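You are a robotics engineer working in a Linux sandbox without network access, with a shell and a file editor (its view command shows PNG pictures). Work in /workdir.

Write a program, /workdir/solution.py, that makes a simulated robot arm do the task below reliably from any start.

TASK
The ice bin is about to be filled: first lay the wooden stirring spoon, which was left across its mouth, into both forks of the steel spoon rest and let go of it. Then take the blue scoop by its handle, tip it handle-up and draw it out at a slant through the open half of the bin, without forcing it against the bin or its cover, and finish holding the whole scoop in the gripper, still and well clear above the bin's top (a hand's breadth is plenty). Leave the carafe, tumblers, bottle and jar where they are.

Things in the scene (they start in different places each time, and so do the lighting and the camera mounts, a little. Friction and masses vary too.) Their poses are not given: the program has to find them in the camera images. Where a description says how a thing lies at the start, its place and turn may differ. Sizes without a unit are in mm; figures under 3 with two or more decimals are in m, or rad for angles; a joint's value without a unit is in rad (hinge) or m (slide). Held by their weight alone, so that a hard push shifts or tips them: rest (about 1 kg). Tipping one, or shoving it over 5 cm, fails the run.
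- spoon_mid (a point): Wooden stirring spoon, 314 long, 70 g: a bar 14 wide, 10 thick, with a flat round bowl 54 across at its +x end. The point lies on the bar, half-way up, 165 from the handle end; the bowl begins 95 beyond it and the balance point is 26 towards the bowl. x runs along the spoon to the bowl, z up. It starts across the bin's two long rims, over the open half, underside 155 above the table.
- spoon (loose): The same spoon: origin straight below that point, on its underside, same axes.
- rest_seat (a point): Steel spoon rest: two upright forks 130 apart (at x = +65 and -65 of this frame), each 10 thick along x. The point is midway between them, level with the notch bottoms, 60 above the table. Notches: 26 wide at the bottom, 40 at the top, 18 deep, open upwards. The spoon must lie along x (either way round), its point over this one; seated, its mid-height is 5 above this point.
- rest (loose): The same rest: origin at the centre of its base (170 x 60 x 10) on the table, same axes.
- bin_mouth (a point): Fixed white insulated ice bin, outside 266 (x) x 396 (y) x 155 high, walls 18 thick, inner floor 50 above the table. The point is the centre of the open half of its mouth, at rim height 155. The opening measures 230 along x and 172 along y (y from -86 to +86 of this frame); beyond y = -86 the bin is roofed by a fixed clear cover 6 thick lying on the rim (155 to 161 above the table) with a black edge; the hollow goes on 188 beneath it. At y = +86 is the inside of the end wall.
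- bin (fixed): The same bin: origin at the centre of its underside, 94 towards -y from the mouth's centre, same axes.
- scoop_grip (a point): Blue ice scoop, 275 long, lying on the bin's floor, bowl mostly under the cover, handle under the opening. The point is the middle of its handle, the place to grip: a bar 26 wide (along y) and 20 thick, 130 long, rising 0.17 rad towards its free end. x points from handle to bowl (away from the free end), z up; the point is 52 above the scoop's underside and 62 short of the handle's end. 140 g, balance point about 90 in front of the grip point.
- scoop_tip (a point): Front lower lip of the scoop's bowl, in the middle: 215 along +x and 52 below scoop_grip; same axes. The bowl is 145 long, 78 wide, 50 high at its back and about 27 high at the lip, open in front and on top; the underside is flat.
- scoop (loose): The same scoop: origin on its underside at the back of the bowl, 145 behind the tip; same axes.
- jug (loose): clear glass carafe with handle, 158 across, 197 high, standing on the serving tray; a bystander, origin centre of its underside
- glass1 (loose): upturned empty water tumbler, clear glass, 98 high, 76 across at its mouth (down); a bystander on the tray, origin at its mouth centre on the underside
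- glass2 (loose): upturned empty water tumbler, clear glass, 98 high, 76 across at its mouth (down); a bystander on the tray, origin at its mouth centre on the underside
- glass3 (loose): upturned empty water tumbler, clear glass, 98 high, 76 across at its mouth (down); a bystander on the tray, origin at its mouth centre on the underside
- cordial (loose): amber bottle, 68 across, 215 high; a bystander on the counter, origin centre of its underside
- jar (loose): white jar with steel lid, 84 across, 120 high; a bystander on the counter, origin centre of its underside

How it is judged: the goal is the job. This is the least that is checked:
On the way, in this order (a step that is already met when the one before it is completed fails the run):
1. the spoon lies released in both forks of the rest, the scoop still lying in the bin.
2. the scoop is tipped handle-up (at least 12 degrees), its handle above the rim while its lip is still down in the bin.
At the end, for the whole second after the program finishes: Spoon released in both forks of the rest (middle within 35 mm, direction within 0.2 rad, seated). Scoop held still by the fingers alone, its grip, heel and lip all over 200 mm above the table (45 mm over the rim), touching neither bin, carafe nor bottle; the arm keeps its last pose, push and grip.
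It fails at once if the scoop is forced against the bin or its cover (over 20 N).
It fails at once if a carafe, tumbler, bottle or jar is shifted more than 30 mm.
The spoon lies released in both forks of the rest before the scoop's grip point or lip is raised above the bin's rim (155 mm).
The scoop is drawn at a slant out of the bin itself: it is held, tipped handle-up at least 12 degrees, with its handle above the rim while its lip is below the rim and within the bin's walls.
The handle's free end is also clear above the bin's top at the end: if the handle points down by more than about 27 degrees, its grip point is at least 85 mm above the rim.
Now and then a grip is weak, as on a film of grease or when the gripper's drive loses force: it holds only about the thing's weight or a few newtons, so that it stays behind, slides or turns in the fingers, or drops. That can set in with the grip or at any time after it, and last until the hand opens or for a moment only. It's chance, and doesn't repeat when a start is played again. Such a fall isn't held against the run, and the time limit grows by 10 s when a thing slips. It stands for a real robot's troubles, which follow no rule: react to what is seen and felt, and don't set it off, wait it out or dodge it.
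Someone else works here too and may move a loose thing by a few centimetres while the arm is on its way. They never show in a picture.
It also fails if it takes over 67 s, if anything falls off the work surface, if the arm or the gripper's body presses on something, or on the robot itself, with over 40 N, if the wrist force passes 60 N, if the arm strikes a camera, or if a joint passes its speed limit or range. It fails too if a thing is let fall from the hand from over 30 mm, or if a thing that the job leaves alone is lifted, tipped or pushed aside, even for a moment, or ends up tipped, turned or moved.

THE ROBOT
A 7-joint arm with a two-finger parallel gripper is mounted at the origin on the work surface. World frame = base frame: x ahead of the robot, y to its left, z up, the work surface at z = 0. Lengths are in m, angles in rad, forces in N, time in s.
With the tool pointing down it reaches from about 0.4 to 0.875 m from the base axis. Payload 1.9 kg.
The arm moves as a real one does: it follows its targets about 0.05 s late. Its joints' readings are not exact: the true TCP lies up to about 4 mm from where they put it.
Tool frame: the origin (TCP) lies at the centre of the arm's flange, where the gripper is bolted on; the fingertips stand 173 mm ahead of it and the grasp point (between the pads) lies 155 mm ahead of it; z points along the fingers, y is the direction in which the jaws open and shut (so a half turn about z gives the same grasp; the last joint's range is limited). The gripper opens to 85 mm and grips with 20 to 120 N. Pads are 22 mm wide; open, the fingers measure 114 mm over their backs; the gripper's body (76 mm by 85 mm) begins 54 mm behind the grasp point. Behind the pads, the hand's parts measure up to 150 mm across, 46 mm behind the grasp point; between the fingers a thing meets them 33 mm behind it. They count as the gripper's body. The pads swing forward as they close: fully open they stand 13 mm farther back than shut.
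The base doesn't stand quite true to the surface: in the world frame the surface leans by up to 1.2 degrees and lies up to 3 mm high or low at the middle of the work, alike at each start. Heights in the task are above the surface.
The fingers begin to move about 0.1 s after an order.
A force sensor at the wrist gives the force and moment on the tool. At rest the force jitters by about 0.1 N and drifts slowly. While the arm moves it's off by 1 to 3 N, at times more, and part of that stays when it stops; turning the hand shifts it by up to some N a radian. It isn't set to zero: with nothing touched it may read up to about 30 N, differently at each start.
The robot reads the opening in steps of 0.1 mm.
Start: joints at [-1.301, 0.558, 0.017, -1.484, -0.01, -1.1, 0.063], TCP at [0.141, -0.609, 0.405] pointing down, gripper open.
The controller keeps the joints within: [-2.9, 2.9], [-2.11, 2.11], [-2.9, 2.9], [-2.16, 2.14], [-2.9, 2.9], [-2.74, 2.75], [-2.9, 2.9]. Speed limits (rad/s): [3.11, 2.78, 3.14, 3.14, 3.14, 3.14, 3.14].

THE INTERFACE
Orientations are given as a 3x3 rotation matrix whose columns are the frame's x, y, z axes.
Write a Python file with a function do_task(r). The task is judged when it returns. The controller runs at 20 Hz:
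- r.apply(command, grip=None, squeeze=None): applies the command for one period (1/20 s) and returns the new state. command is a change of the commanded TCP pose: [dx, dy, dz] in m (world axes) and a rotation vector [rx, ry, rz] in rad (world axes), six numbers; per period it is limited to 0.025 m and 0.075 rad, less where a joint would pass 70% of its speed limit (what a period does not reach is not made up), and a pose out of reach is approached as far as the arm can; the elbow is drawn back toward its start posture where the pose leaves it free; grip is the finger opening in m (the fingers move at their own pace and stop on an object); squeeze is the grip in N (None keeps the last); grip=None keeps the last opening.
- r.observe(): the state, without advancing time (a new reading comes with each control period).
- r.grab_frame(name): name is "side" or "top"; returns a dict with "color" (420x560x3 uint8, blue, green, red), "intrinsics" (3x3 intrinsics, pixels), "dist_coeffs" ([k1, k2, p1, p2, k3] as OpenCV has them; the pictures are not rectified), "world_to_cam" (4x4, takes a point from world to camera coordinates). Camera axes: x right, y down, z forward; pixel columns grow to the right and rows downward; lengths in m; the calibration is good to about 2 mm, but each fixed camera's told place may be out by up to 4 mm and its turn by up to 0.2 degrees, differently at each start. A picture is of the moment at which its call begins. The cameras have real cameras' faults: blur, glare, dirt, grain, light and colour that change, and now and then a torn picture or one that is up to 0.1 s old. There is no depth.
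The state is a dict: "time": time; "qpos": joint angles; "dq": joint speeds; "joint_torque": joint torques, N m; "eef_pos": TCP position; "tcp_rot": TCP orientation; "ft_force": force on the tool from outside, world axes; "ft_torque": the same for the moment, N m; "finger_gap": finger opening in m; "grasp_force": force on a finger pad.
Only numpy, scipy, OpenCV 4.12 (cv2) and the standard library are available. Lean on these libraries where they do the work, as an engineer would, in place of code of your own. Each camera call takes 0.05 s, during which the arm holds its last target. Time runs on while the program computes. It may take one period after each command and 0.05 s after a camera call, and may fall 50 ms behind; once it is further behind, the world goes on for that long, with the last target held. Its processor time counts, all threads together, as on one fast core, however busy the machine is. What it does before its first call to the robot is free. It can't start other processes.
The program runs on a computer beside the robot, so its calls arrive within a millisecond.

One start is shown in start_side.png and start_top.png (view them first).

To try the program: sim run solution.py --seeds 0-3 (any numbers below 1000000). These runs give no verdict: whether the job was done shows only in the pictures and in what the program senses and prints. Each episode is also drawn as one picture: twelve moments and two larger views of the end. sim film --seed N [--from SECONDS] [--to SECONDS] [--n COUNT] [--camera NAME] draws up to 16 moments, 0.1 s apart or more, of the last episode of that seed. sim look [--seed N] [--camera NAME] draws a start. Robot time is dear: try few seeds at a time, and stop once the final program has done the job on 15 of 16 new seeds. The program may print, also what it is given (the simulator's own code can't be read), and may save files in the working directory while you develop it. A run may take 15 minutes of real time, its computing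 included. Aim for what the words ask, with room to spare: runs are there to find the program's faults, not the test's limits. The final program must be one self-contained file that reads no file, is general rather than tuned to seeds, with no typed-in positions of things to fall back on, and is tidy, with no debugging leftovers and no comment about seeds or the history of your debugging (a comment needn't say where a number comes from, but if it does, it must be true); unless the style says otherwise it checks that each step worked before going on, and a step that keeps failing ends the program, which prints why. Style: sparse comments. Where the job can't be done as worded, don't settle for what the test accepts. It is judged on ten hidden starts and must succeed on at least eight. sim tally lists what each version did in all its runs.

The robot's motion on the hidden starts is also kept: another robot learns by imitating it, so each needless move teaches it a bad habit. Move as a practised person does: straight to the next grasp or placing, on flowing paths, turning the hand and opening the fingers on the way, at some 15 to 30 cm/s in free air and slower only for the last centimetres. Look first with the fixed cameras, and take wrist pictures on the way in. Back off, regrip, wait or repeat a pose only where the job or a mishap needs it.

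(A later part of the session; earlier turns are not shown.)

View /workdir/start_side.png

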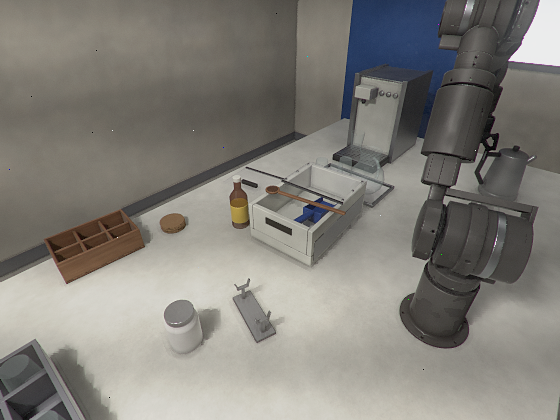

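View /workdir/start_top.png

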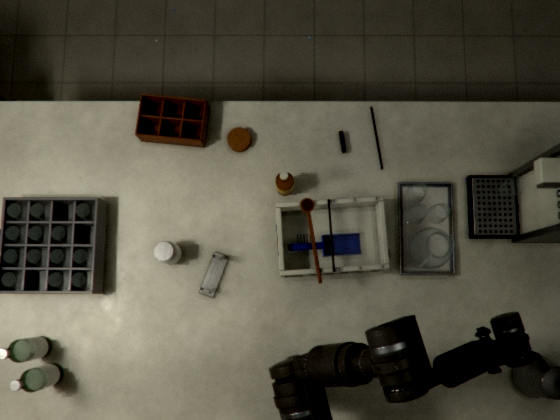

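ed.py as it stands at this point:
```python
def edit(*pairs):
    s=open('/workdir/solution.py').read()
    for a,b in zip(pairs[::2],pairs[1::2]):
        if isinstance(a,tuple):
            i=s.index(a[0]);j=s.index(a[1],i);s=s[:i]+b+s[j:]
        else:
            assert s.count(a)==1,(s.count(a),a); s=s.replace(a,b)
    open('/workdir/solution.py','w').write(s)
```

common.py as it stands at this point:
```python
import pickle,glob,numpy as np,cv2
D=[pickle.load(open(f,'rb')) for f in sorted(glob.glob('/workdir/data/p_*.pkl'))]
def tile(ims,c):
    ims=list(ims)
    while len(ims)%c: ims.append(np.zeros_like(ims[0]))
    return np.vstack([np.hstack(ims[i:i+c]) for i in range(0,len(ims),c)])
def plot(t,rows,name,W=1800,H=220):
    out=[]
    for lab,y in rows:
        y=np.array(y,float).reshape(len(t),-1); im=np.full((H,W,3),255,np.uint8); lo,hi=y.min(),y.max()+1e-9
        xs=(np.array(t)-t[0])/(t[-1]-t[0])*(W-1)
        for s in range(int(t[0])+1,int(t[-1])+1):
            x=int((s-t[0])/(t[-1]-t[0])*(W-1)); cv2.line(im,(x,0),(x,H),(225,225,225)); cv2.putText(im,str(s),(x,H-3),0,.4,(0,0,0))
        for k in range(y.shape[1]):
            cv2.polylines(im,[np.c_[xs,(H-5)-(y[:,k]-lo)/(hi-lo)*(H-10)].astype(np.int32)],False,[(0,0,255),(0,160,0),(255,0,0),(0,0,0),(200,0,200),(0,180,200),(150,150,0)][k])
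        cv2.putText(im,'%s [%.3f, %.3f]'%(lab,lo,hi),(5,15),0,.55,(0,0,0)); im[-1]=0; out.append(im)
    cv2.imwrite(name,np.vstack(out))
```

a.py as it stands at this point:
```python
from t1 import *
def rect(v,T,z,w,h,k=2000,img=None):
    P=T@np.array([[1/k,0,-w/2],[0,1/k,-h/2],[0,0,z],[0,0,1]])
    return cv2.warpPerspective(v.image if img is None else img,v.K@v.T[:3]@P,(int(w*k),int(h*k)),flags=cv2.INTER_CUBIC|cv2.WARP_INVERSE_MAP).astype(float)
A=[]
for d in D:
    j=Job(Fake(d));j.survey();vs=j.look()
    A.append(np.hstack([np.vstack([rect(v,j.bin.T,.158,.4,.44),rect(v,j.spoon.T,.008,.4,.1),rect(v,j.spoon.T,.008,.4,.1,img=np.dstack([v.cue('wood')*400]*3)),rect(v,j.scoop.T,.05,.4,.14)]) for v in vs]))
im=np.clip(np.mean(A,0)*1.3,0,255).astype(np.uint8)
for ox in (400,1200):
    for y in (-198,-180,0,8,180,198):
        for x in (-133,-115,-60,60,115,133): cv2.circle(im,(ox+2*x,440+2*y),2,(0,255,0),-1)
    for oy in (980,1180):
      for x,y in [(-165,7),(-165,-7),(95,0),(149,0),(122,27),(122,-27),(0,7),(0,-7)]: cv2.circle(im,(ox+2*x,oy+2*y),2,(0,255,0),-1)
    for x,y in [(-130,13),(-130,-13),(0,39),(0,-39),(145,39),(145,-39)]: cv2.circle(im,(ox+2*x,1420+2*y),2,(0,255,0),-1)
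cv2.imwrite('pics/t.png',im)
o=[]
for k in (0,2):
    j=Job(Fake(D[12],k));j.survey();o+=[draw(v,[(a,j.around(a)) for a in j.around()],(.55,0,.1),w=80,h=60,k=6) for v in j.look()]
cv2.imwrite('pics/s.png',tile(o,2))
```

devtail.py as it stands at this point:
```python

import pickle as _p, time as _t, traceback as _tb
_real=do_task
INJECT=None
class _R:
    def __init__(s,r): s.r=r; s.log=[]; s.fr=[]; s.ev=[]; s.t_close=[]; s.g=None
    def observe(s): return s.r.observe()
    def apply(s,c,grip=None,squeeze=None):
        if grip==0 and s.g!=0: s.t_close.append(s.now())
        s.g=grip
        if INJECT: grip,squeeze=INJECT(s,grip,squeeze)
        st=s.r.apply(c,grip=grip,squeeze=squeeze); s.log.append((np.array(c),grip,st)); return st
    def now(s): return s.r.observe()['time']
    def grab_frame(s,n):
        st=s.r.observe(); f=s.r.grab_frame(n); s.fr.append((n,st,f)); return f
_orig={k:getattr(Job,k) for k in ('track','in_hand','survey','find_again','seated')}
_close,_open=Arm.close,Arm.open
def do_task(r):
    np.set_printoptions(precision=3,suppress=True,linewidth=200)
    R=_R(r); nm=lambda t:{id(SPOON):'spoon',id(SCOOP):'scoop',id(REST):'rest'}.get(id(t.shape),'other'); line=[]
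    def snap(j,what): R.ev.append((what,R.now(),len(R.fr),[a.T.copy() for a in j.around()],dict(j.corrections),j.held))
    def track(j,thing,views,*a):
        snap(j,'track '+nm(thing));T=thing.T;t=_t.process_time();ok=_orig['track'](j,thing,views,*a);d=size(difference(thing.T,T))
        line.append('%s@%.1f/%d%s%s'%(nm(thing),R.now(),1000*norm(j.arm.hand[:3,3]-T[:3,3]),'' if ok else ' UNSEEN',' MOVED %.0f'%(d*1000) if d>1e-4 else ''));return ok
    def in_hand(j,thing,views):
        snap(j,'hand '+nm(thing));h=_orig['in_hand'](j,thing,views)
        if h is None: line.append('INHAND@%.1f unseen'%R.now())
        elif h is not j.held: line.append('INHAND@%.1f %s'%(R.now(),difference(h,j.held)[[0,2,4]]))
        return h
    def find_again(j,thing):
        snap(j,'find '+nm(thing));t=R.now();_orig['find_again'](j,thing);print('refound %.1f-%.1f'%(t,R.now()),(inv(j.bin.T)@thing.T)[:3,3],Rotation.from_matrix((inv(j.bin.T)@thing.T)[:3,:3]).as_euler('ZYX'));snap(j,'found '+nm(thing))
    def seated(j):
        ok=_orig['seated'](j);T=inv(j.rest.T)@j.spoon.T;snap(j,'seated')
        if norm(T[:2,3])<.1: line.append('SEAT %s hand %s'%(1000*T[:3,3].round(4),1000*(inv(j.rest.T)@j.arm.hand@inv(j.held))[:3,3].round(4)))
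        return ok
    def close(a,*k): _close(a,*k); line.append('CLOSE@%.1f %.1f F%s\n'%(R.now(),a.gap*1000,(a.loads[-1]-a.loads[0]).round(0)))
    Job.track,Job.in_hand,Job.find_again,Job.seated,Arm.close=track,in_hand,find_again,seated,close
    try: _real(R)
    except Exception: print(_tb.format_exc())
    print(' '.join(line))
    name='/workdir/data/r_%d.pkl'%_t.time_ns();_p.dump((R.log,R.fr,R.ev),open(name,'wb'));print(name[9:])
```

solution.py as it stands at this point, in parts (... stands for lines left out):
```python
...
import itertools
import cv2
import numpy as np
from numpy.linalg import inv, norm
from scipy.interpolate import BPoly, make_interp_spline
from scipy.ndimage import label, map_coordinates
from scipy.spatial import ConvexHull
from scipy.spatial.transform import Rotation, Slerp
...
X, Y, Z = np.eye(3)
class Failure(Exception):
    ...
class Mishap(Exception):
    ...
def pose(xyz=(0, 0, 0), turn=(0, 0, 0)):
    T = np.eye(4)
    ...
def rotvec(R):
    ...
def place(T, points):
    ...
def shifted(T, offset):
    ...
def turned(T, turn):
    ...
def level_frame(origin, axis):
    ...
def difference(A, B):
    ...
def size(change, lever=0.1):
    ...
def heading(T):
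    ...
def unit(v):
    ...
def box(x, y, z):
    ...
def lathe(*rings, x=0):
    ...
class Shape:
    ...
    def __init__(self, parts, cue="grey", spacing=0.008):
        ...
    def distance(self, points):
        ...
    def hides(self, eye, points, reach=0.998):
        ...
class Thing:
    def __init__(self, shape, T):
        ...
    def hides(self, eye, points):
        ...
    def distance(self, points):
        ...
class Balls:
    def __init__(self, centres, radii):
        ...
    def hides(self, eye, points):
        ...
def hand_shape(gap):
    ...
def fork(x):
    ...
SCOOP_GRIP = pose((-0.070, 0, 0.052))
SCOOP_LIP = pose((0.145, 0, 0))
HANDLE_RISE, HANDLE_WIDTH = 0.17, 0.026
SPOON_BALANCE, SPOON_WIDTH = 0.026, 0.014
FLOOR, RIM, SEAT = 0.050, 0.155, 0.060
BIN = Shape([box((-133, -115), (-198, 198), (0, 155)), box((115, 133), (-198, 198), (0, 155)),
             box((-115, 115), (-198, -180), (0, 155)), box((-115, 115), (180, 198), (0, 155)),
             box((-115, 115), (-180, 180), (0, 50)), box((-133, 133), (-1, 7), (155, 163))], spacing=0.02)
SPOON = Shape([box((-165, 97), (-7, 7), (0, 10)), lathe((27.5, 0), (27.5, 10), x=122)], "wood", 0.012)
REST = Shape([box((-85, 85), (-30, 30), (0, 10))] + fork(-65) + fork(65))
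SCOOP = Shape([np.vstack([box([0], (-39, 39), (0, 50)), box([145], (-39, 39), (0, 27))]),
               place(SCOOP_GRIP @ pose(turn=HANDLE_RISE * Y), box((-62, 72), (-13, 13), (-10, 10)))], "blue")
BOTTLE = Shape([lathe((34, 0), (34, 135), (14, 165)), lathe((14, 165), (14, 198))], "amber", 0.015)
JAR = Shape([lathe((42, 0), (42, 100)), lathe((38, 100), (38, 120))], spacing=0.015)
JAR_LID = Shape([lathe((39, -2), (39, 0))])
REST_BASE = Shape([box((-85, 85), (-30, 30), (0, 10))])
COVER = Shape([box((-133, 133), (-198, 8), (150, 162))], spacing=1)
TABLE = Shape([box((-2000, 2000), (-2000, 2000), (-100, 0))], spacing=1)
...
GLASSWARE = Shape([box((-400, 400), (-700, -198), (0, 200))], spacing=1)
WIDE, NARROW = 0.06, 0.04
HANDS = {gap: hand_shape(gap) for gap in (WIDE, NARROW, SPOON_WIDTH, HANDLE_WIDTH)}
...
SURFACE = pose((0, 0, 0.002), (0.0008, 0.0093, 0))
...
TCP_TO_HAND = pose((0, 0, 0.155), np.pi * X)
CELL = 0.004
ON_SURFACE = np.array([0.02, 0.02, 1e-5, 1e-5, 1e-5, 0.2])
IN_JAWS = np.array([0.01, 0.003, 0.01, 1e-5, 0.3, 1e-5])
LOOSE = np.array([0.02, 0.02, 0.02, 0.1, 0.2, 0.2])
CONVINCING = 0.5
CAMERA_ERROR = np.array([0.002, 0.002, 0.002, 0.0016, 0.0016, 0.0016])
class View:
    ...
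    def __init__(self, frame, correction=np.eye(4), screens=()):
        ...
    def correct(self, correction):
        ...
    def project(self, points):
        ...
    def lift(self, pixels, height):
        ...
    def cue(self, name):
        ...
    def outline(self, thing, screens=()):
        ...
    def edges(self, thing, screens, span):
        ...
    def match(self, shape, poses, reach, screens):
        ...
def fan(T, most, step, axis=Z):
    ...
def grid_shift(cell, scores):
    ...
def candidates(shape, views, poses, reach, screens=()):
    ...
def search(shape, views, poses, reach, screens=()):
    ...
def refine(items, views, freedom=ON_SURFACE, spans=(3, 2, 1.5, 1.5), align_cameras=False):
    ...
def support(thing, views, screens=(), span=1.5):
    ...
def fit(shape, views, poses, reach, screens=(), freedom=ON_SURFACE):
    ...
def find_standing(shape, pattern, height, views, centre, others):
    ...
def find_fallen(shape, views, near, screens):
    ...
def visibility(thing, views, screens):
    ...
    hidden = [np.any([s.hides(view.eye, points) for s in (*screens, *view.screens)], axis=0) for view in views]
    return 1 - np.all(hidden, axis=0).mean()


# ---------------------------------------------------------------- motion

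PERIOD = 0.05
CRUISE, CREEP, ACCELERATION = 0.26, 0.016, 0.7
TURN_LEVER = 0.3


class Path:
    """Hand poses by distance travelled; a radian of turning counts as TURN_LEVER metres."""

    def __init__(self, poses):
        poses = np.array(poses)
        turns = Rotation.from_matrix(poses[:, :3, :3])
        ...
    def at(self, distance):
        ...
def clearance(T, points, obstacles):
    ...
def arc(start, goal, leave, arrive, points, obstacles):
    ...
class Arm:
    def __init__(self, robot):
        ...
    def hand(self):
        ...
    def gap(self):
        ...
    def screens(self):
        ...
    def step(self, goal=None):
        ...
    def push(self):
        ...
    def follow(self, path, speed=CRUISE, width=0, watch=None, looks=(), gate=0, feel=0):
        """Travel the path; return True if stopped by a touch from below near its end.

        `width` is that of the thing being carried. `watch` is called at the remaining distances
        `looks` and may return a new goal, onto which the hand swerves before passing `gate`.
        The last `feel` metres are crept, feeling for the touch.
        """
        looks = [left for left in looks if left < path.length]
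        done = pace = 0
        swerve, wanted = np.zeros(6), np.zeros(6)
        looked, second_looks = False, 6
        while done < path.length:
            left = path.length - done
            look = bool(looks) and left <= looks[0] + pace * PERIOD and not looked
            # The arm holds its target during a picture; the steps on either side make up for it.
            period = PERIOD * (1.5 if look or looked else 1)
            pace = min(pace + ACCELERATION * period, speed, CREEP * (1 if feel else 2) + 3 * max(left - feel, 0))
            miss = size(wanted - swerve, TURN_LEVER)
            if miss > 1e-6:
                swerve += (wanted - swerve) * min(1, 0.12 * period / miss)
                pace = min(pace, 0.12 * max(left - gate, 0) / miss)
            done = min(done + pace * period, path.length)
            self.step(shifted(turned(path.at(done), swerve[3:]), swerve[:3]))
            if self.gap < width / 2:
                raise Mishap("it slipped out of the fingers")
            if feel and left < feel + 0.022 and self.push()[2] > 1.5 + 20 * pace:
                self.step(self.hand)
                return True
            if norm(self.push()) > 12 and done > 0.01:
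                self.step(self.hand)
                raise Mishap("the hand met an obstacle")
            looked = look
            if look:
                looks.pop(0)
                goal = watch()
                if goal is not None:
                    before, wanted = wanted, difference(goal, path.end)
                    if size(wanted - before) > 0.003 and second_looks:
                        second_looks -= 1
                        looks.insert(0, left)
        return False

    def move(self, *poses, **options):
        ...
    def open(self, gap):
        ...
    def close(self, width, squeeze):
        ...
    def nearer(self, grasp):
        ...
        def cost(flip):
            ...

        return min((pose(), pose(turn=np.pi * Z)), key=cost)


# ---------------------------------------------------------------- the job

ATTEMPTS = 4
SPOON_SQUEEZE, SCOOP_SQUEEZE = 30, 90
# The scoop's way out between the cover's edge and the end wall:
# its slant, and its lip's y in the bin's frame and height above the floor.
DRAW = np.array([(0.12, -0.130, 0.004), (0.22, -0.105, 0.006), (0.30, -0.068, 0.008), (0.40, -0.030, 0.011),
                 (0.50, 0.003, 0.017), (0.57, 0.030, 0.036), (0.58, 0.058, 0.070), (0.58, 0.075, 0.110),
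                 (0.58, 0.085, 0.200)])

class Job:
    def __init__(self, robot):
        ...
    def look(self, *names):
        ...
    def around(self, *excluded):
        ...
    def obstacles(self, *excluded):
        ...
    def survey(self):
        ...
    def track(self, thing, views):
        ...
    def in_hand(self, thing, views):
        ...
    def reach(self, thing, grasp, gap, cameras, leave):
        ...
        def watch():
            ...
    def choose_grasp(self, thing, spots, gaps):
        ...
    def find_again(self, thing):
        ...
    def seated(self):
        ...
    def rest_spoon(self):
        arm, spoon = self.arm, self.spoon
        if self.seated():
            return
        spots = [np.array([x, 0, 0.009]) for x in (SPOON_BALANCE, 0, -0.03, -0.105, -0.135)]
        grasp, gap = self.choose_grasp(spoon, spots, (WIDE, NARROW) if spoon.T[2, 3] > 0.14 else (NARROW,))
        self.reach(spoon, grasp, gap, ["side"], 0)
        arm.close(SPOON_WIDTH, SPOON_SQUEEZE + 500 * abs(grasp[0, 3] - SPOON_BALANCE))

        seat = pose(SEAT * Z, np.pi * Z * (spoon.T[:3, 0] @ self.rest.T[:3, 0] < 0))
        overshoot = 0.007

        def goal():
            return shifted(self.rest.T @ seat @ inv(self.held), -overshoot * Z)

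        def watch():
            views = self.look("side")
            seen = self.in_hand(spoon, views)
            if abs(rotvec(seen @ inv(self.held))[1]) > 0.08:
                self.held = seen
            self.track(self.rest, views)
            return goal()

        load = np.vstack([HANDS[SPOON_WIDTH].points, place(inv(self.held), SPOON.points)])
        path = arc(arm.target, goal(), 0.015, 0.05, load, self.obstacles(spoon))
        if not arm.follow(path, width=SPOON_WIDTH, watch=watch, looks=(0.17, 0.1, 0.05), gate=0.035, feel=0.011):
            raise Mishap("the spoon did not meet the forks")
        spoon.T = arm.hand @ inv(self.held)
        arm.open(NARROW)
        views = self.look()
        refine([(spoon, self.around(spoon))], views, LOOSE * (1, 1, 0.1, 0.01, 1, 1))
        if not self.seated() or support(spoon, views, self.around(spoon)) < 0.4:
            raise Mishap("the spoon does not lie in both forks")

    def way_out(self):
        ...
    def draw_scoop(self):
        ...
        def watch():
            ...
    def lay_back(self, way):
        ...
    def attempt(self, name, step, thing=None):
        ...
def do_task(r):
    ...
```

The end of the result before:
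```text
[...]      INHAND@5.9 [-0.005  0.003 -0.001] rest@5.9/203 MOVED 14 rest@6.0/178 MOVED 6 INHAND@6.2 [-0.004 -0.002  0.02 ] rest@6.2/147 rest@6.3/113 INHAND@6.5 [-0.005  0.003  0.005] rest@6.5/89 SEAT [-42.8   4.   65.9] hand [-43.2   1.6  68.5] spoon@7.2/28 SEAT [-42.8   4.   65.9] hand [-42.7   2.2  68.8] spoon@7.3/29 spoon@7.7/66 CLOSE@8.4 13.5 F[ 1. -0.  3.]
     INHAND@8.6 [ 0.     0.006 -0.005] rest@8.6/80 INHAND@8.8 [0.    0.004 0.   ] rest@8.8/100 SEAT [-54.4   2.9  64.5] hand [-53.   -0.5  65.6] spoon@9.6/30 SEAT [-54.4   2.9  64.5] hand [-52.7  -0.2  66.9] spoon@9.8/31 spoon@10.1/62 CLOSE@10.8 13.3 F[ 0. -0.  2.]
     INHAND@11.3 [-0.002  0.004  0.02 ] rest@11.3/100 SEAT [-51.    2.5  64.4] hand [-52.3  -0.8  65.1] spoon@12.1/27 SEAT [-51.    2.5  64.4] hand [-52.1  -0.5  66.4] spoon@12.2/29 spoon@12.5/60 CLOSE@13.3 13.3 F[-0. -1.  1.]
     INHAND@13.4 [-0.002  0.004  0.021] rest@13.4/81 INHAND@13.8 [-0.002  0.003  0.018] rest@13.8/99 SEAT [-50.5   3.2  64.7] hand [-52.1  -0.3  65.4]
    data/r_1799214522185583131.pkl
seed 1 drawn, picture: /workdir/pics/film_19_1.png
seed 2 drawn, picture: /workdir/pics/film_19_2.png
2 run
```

```bash
cd /workdir; python3 - <<'E'
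from ed import edit
edit("self.rest.T @ seat @ inv(self.held)","self.rest.T @ seat @ self.held")
E
sed -i 's/except Exception: print/except BaseException: print/' devtail.py
cat > pl.py <<'E'
from common import *
import sys
f=sorted(glob.glob('data/r_*'))[int(sys.argv[1])]
log,fr,ev=pickle.load(open(f,'rb'))
g=lambda k:np.array([l[2][k] for l in log]); t=g('time');R=g('tcp_rot');P=g('eef_pos')+.155*R[:,:,2]
v=np.r_[0,np.linalg.norm(np.diff(P,axis=0),axis=1)/np.diff(t)]
M=np.einsum('nji,nj->ni',R,g('ft_torque'))
plot(t,[('pos',P),('speed',v),('dq',g('dq')),('F',np.clip(g('ft_force')-g('ft_force')[0],-15,15)),('M',np.clip(M-M[0],-.5,.5)),('gap,gf',np.c_[1000*g('finger_gap'),g('grasp_force')])],'pics/t.png',H=190)
print(g('qpos').min(0),g('qpos').max(0))
E
cat solution.py devtail.py > dev.py; sim run dev.py --seeds 1-2; python3 pl.py -1
```

View /workdir/pics/t.png

```text
seed 1: ran (15.02 s, 0.42 s of it while the program computed)
  peaks (forces smoothed over 0.04 s; joint_speed as a share of its limit): {'wrist_N': 19.81, 'joint_speed': 0.28}
  printed:
    done: the spoon lies in its rest and the scoop is held above the bin
    spoon@3.3/136 spoon@3.5/91 spoon@3.8/60 CLOSE@4.7 13.3 F[-0.  0. -0.]
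     rest@5.7/222 rest@6.0/166 rest@6.2/125 SEAT [ 5.2  1.2 58.9] hand [-0.5 -0.8 58.9] scoop@9.4/216 scoop@9.7/161 scoop@9.9/126 CLOSE@10.8 24.8 F[-1.  0.  2.]
     INHAND@11.7 [-0.005 -0.001  0.014] INHAND@13.7 [-0.004  0.003  0.008]
    data/r_1799215091398256643.pkl
seed 2: ran (14.85 s, 0.45 s of it while the program computed)
  peaks (forces smoothed over 0.04 s; joint_speed as a share of its limit): {'wrist_N': 40.92, 'joint_speed': 0.47}; upsets: ['rest was moved 19 mm at 5.7 s']
  printed:
    done: the spoon lies in its rest and the scoop is held above the bin
    spoon@3.2/141 spoon@3.5/94 spoon@3.8/59 CLOSE@4.7 13.3 F[ 0. -0. -0.]
     INHAND@5.7 [-0.005  0.003 -0.002] rest@5.7/216 MOVED 4 rest@5.8/192 MOVED 20 INHAND@6.0 [-0.005  0.002 -0.001] rest@6.0/163 MOVED 3 INHAND@6.2 [-0.006  0.001  0.015] rest@6.2/131 INHAND@6.3 [-0.005  0.001  0.017] rest@6.3/107 SEAT [ 4.8  0.3 59.1] hand [ 1.8 -1.6 59.5] scoop@9.2/208 scoop@9.6/157 scoop@9.8/131 CLOSE@10.7 24.7 F[3. 2. 5.]
     INHAND@11.6 [-0.007  0.001 -0.027] INHAND@12.0 [-0.003  0.002 -0.024] INHAND@12.4 [-0.004  0.003 -0.016] INHAND@12.9 [-0.006  0.004 -0.001] INHAND@13.5 [-0.007  0.004 -0.004]
    data/r_1799215090834063880.pkl
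seed 1 drawn, picture: /workdir/pics/film_21_1.png
seed 2 drawn, picture: /workdir/pics/film_21_2.png
2 run
[-1.30079939  0.22660215 -0.27346766 -1.95806353 -0.16260978 -1.39294642
 -0.07300078] [ 0.45105949  0.77839123  0.30895696 -1.484847    0.57637886 -0.66864049
  1.40074436]
```

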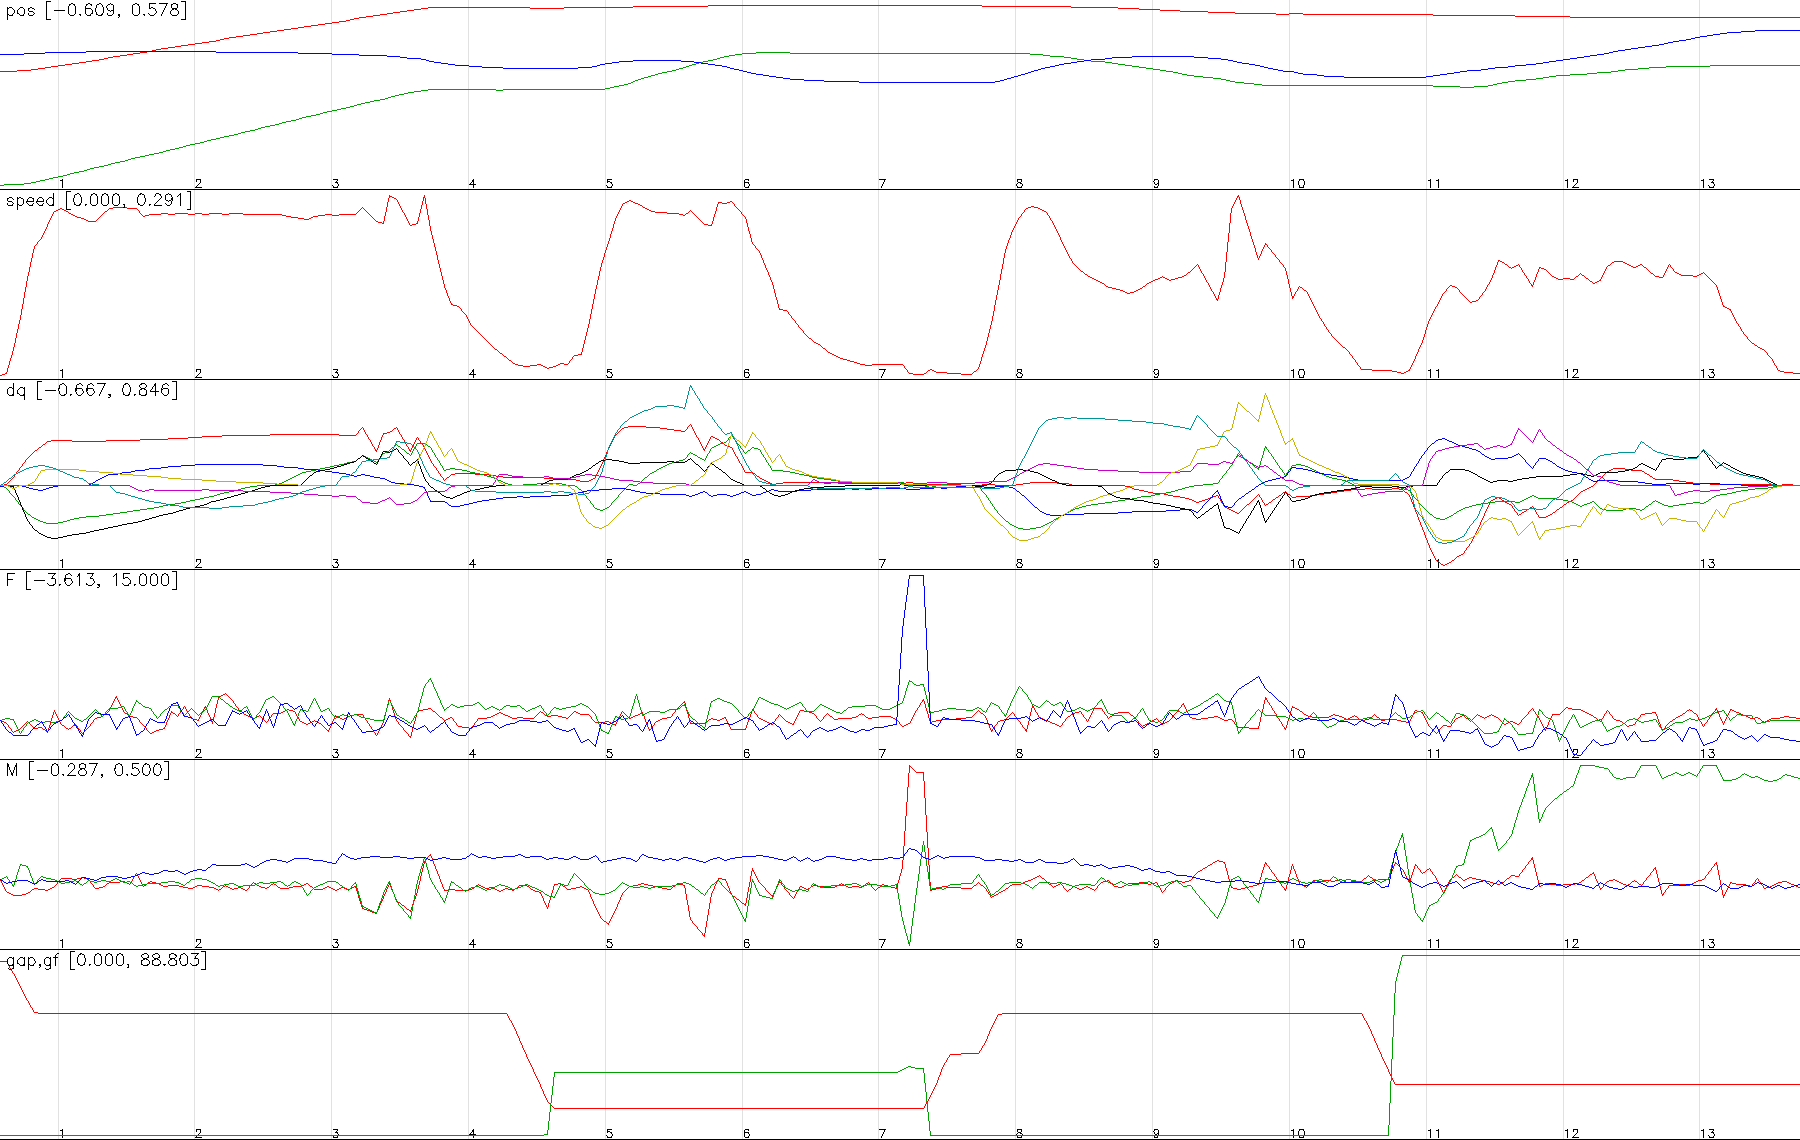

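View /workdir/pics/film_21_2.png

```bash
cd /workdir; python3 - <<'E'
from ed import edit
edit("0.26, 0.016, 0.7","0.26, 0.008, 0.7",
"CREEP * (1 if feel else 2) + 3 *","CREEP * (1 if feel else 4) + 3.2 *",
'''            if feel and left < feel + 0.022 and self.push()[2] > 1.5 + 20 * pace:
                self.step(self.hand)
                return True
''','''            if feel and left < feel + 0.022:
                self.squeeze = LIGHT_SQUEEZE
                if self.push()[2] > 1.2 + 25 * pace:
                    self.step(shifted(self.target, (self.hand[2, 3] - self.target[2, 3] + 0.001) * Z))
                    return True
''',
"TURN_LEVER = 0.3\n","TURN_LEVER = 0.3\nLIGHT_SQUEEZE = 20\n",
"SCOOP_SQUEEZE = 30, 90","SCOOP_SQUEEZE = 40, 90",
"        overshoot = 0.007\n","",
"shifted(self.rest.T @ seat @ self.held, -overshoot * Z)","self.rest.T @ seat @ self.held",
("        if not arm.follow(path, width=SPOON","        spoon.T = arm.hand"),"        arm.follow(path, width=SPOON_WIDTH, watch=watch, looks=(0.16, 0.09, 0.042), gate=0.028, feel=0.001)\n")
E
cat solution.py devtail.py > dev.py; sim run dev.py --seeds 3-8
```

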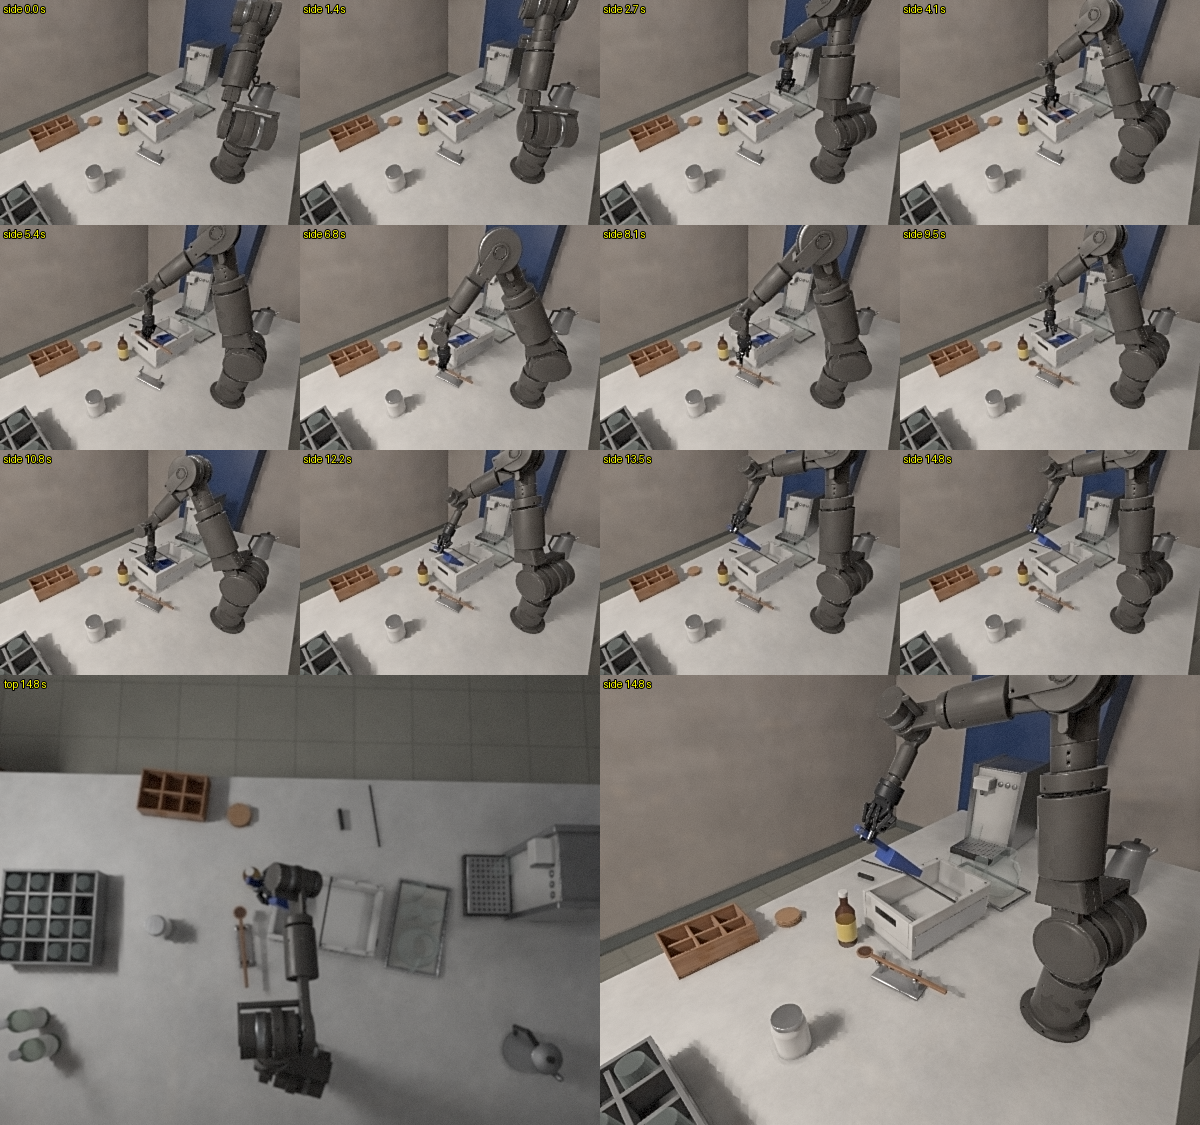

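```text
seed 3: ran (15.48 s, 0.58 s of it while the program computed)
  peaks (forces smoothed over 0.04 s; joint_speed as a share of its limit): {'wrist_N': 5.12, 'joint_speed': 0.48}; upsets: ['rest was moved 25 mm at 5.4 s']
  printed:
    done: the spoon lies in its rest and the scoop is held above the bin
    spoon@3.2/141 spoon@3.5/87 spoon@3.7/61 CLOSE@4.6 13.1 F[-0.  0.  1.]
     rest@6.0/207 MOVED 25 INHAND@6.2 [-0.002 -0.001 -0.022] rest@6.2/193 rest@6.3/164 rest@6.5/120 SEAT [ 0.3 -1.1 60.3] hand [-2.6 -1.1 59.6] scoop@9.8/222 scoop@10.1/167 scoop@10.4/121 CLOSE@11.3 24.6 F[1. 0. 5.]
     INHAND@13.1 [0.001 0.003 0.007]
    data/r_1799215792862235999.pkl
seed 4: ran (15.81 s, 0.56 s of it while the program computed)
  peaks (forces smoothed over 0.04 s; joint_speed as a share of its limit): {'wrist_N': 7.42, 'joint_speed': 0.46}
  printed:
    done: the spoon lies in its rest and the scoop is held above the bin
    spoon@3.4/136 spoon@3.7/91 spoon@3.9/63 CLOSE@4.8 13.0 F[-0.  0.  3.]
     rest@6.0/218 INHAND@6.2 [-0.001 -0.006 -0.085] rest@6.2/175 rest@6.4/142 INHAND@6.5 [-0.003  0.005  0.109] rest@6.5/109 MOVED 2 INHAND@6.7 [-0.009  0.009  0.018] rest@6.7/94 SEAT [-0.5  3.2 61.6] hand [ 1.9 -0.2 60.7] scoop@10.2/213 scoop@10.5/162 scoop@10.7/135 CLOSE@11.6 24.7 F[0. 1. 5.]
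     INHAND@13.9 [-0.004  0.003 -0.   ] INHAND@14.5 [-0.004  0.002 -0.003]
    data/r_1799215792243971087.pkl
seed 5: ran (15.39 s, 0.54 s of it while the program computed)
  peaks (forces smoothed over 0.04 s; joint_speed as a share of its limit): {'wrist_N': 6.56, 'joint_speed': 0.51}
  printed:
    done: the spoon lies in its rest and the scoop is held above the bin
    spoon@3.5/137 spoon@3.7/91 spoon@3.9/63 CLOSE@4.8 13.0 F[-1.  0. -1.]
     rest@6.1/211 rest@6.3/171 rest@6.5/130 SEAT [ 3.9 -3.3 60.8] hand [ 2.7 -0.2 63.3] scoop@9.4/220 scoop@9.8/166 scoop@10.0/127 MOVED 4 scoop@10.3/114 CLOSE@11.2 24.7 F[ 1. -0.  3.]
     INHAND@12.1 [-0.013  0.002 -0.013]
    data/r_1799215792995942645.pkl
seed 6: ran (15.1 s, 0.55 s of it while the program computed)
  peaks (forces smoothed over 0.04 s; joint_speed as a share of its limit): {'wrist_N': 9.18, 'joint_speed': 0.51}
  printed:
    done: the spoon lies in its rest and the scoop is held above the bin
    spoon@3.2/136 spoon@3.5/91 spoon@3.7/59 CLOSE@4.6 13.0 F[-1. -0.  0.]
     rest@6.0/211 INHAND@6.2 [-0.001 -0.001 -0.018] rest@6.2/159 INHAND@6.5 [-0.    -0.006  0.006] rest@6.5/123 SEAT [-0.5 -1.8 60.3] hand [-2.  -0.8 60. ] scoop@9.6/223 scoop@9.9/156 scoop@10.2/128 CLOSE@10.9 24.6 F[ 1. -1.  4.]
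    
    data/r_1799215793327445952.pkl
seed 7: ran (15.22 s, 0.42 s of it while the program computed)
  peaks (forces smoothed over 0.04 s; joint_speed as a share of its limit): {'wrist_N': 9.19, 'joint_speed': 0.46}
  printed:
    done: the spoon lies in its rest and the scoop is held above the bin
    spoon@3.4/142 spoon@3.7/87 spoon@3.9/59 CLOSE@4.8 13.1 F[ 0.  1. -0.]
     rest@6.0/211 INHAND@6.2 [-0.002 -0.001 -0.003] rest@6.2/170 rest@6.4/127 SEAT [-2.6 -0.3 61. ] hand [-1.6 -1.5 60.2] scoop@9.6/213 scoop@10.0/154 scoop@10.2/126 CLOSE@11.0 24.6 F[3. 2. 6.]
    
    data/r_1799215808277951045.pkl
seed 8: ran (14.85 s, 0.4 s of it while the program computed)
  peaks (forces smoothed over 0.04 s; joint_speed as a share of its limit): {'wrist_N': 3.83, 'joint_speed': 0.24}; upsets: ['rest was moved 16 mm at 5.7 s']
  printed:
    done: the spoon lies in its rest and the scoop is held above the bin
    spoon@3.3/133 spoon@3.5/88 spoon@3.8/62 CLOSE@4.7 13.0 F[-0.  1.  0.]
     rest@5.7/208 rest@6.0/166 MOVED 17 rest@6.1/135 INHAND@6.2 [-0.002 -0.002 -0.008] rest@6.2/106 SEAT [ 1.4 -2.5 61.3] hand [-1.4 -1.5 60.1] scoop@9.2/219 scoop@9.6/166 scoop@9.8/117 CLOSE@10.7 24.7 F[-0. -0.  0.]
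     INHAND@11.6 [-0.    -0.006 -0.012] INHAND@12.0 [-0.001 -0.003  0.001] INHAND@12.4 [ 0.    -0.004  0.002] INHAND@12.9 [-0.001 -0.003  0.003] INHAND@13.5 [-0.003 -0.002  0.006]
    data/r_1799215808154421987.pkl
seed 3 drawn, picture: /workdir/pics/film_27_3.png
seed 4 drawn, picture: /workdir/pics/film_27_4.png
seed 5 drawn, picture: /workdir/pics/film_27_5.png
seed 6 drawn, picture: /workdir/pics/film_27_6.png
seed 7 drawn, picture: /workdir/pics/film_27_7.png
seed 8 drawn, picture: /workdir/pics/film_27_8.png
6 run
```

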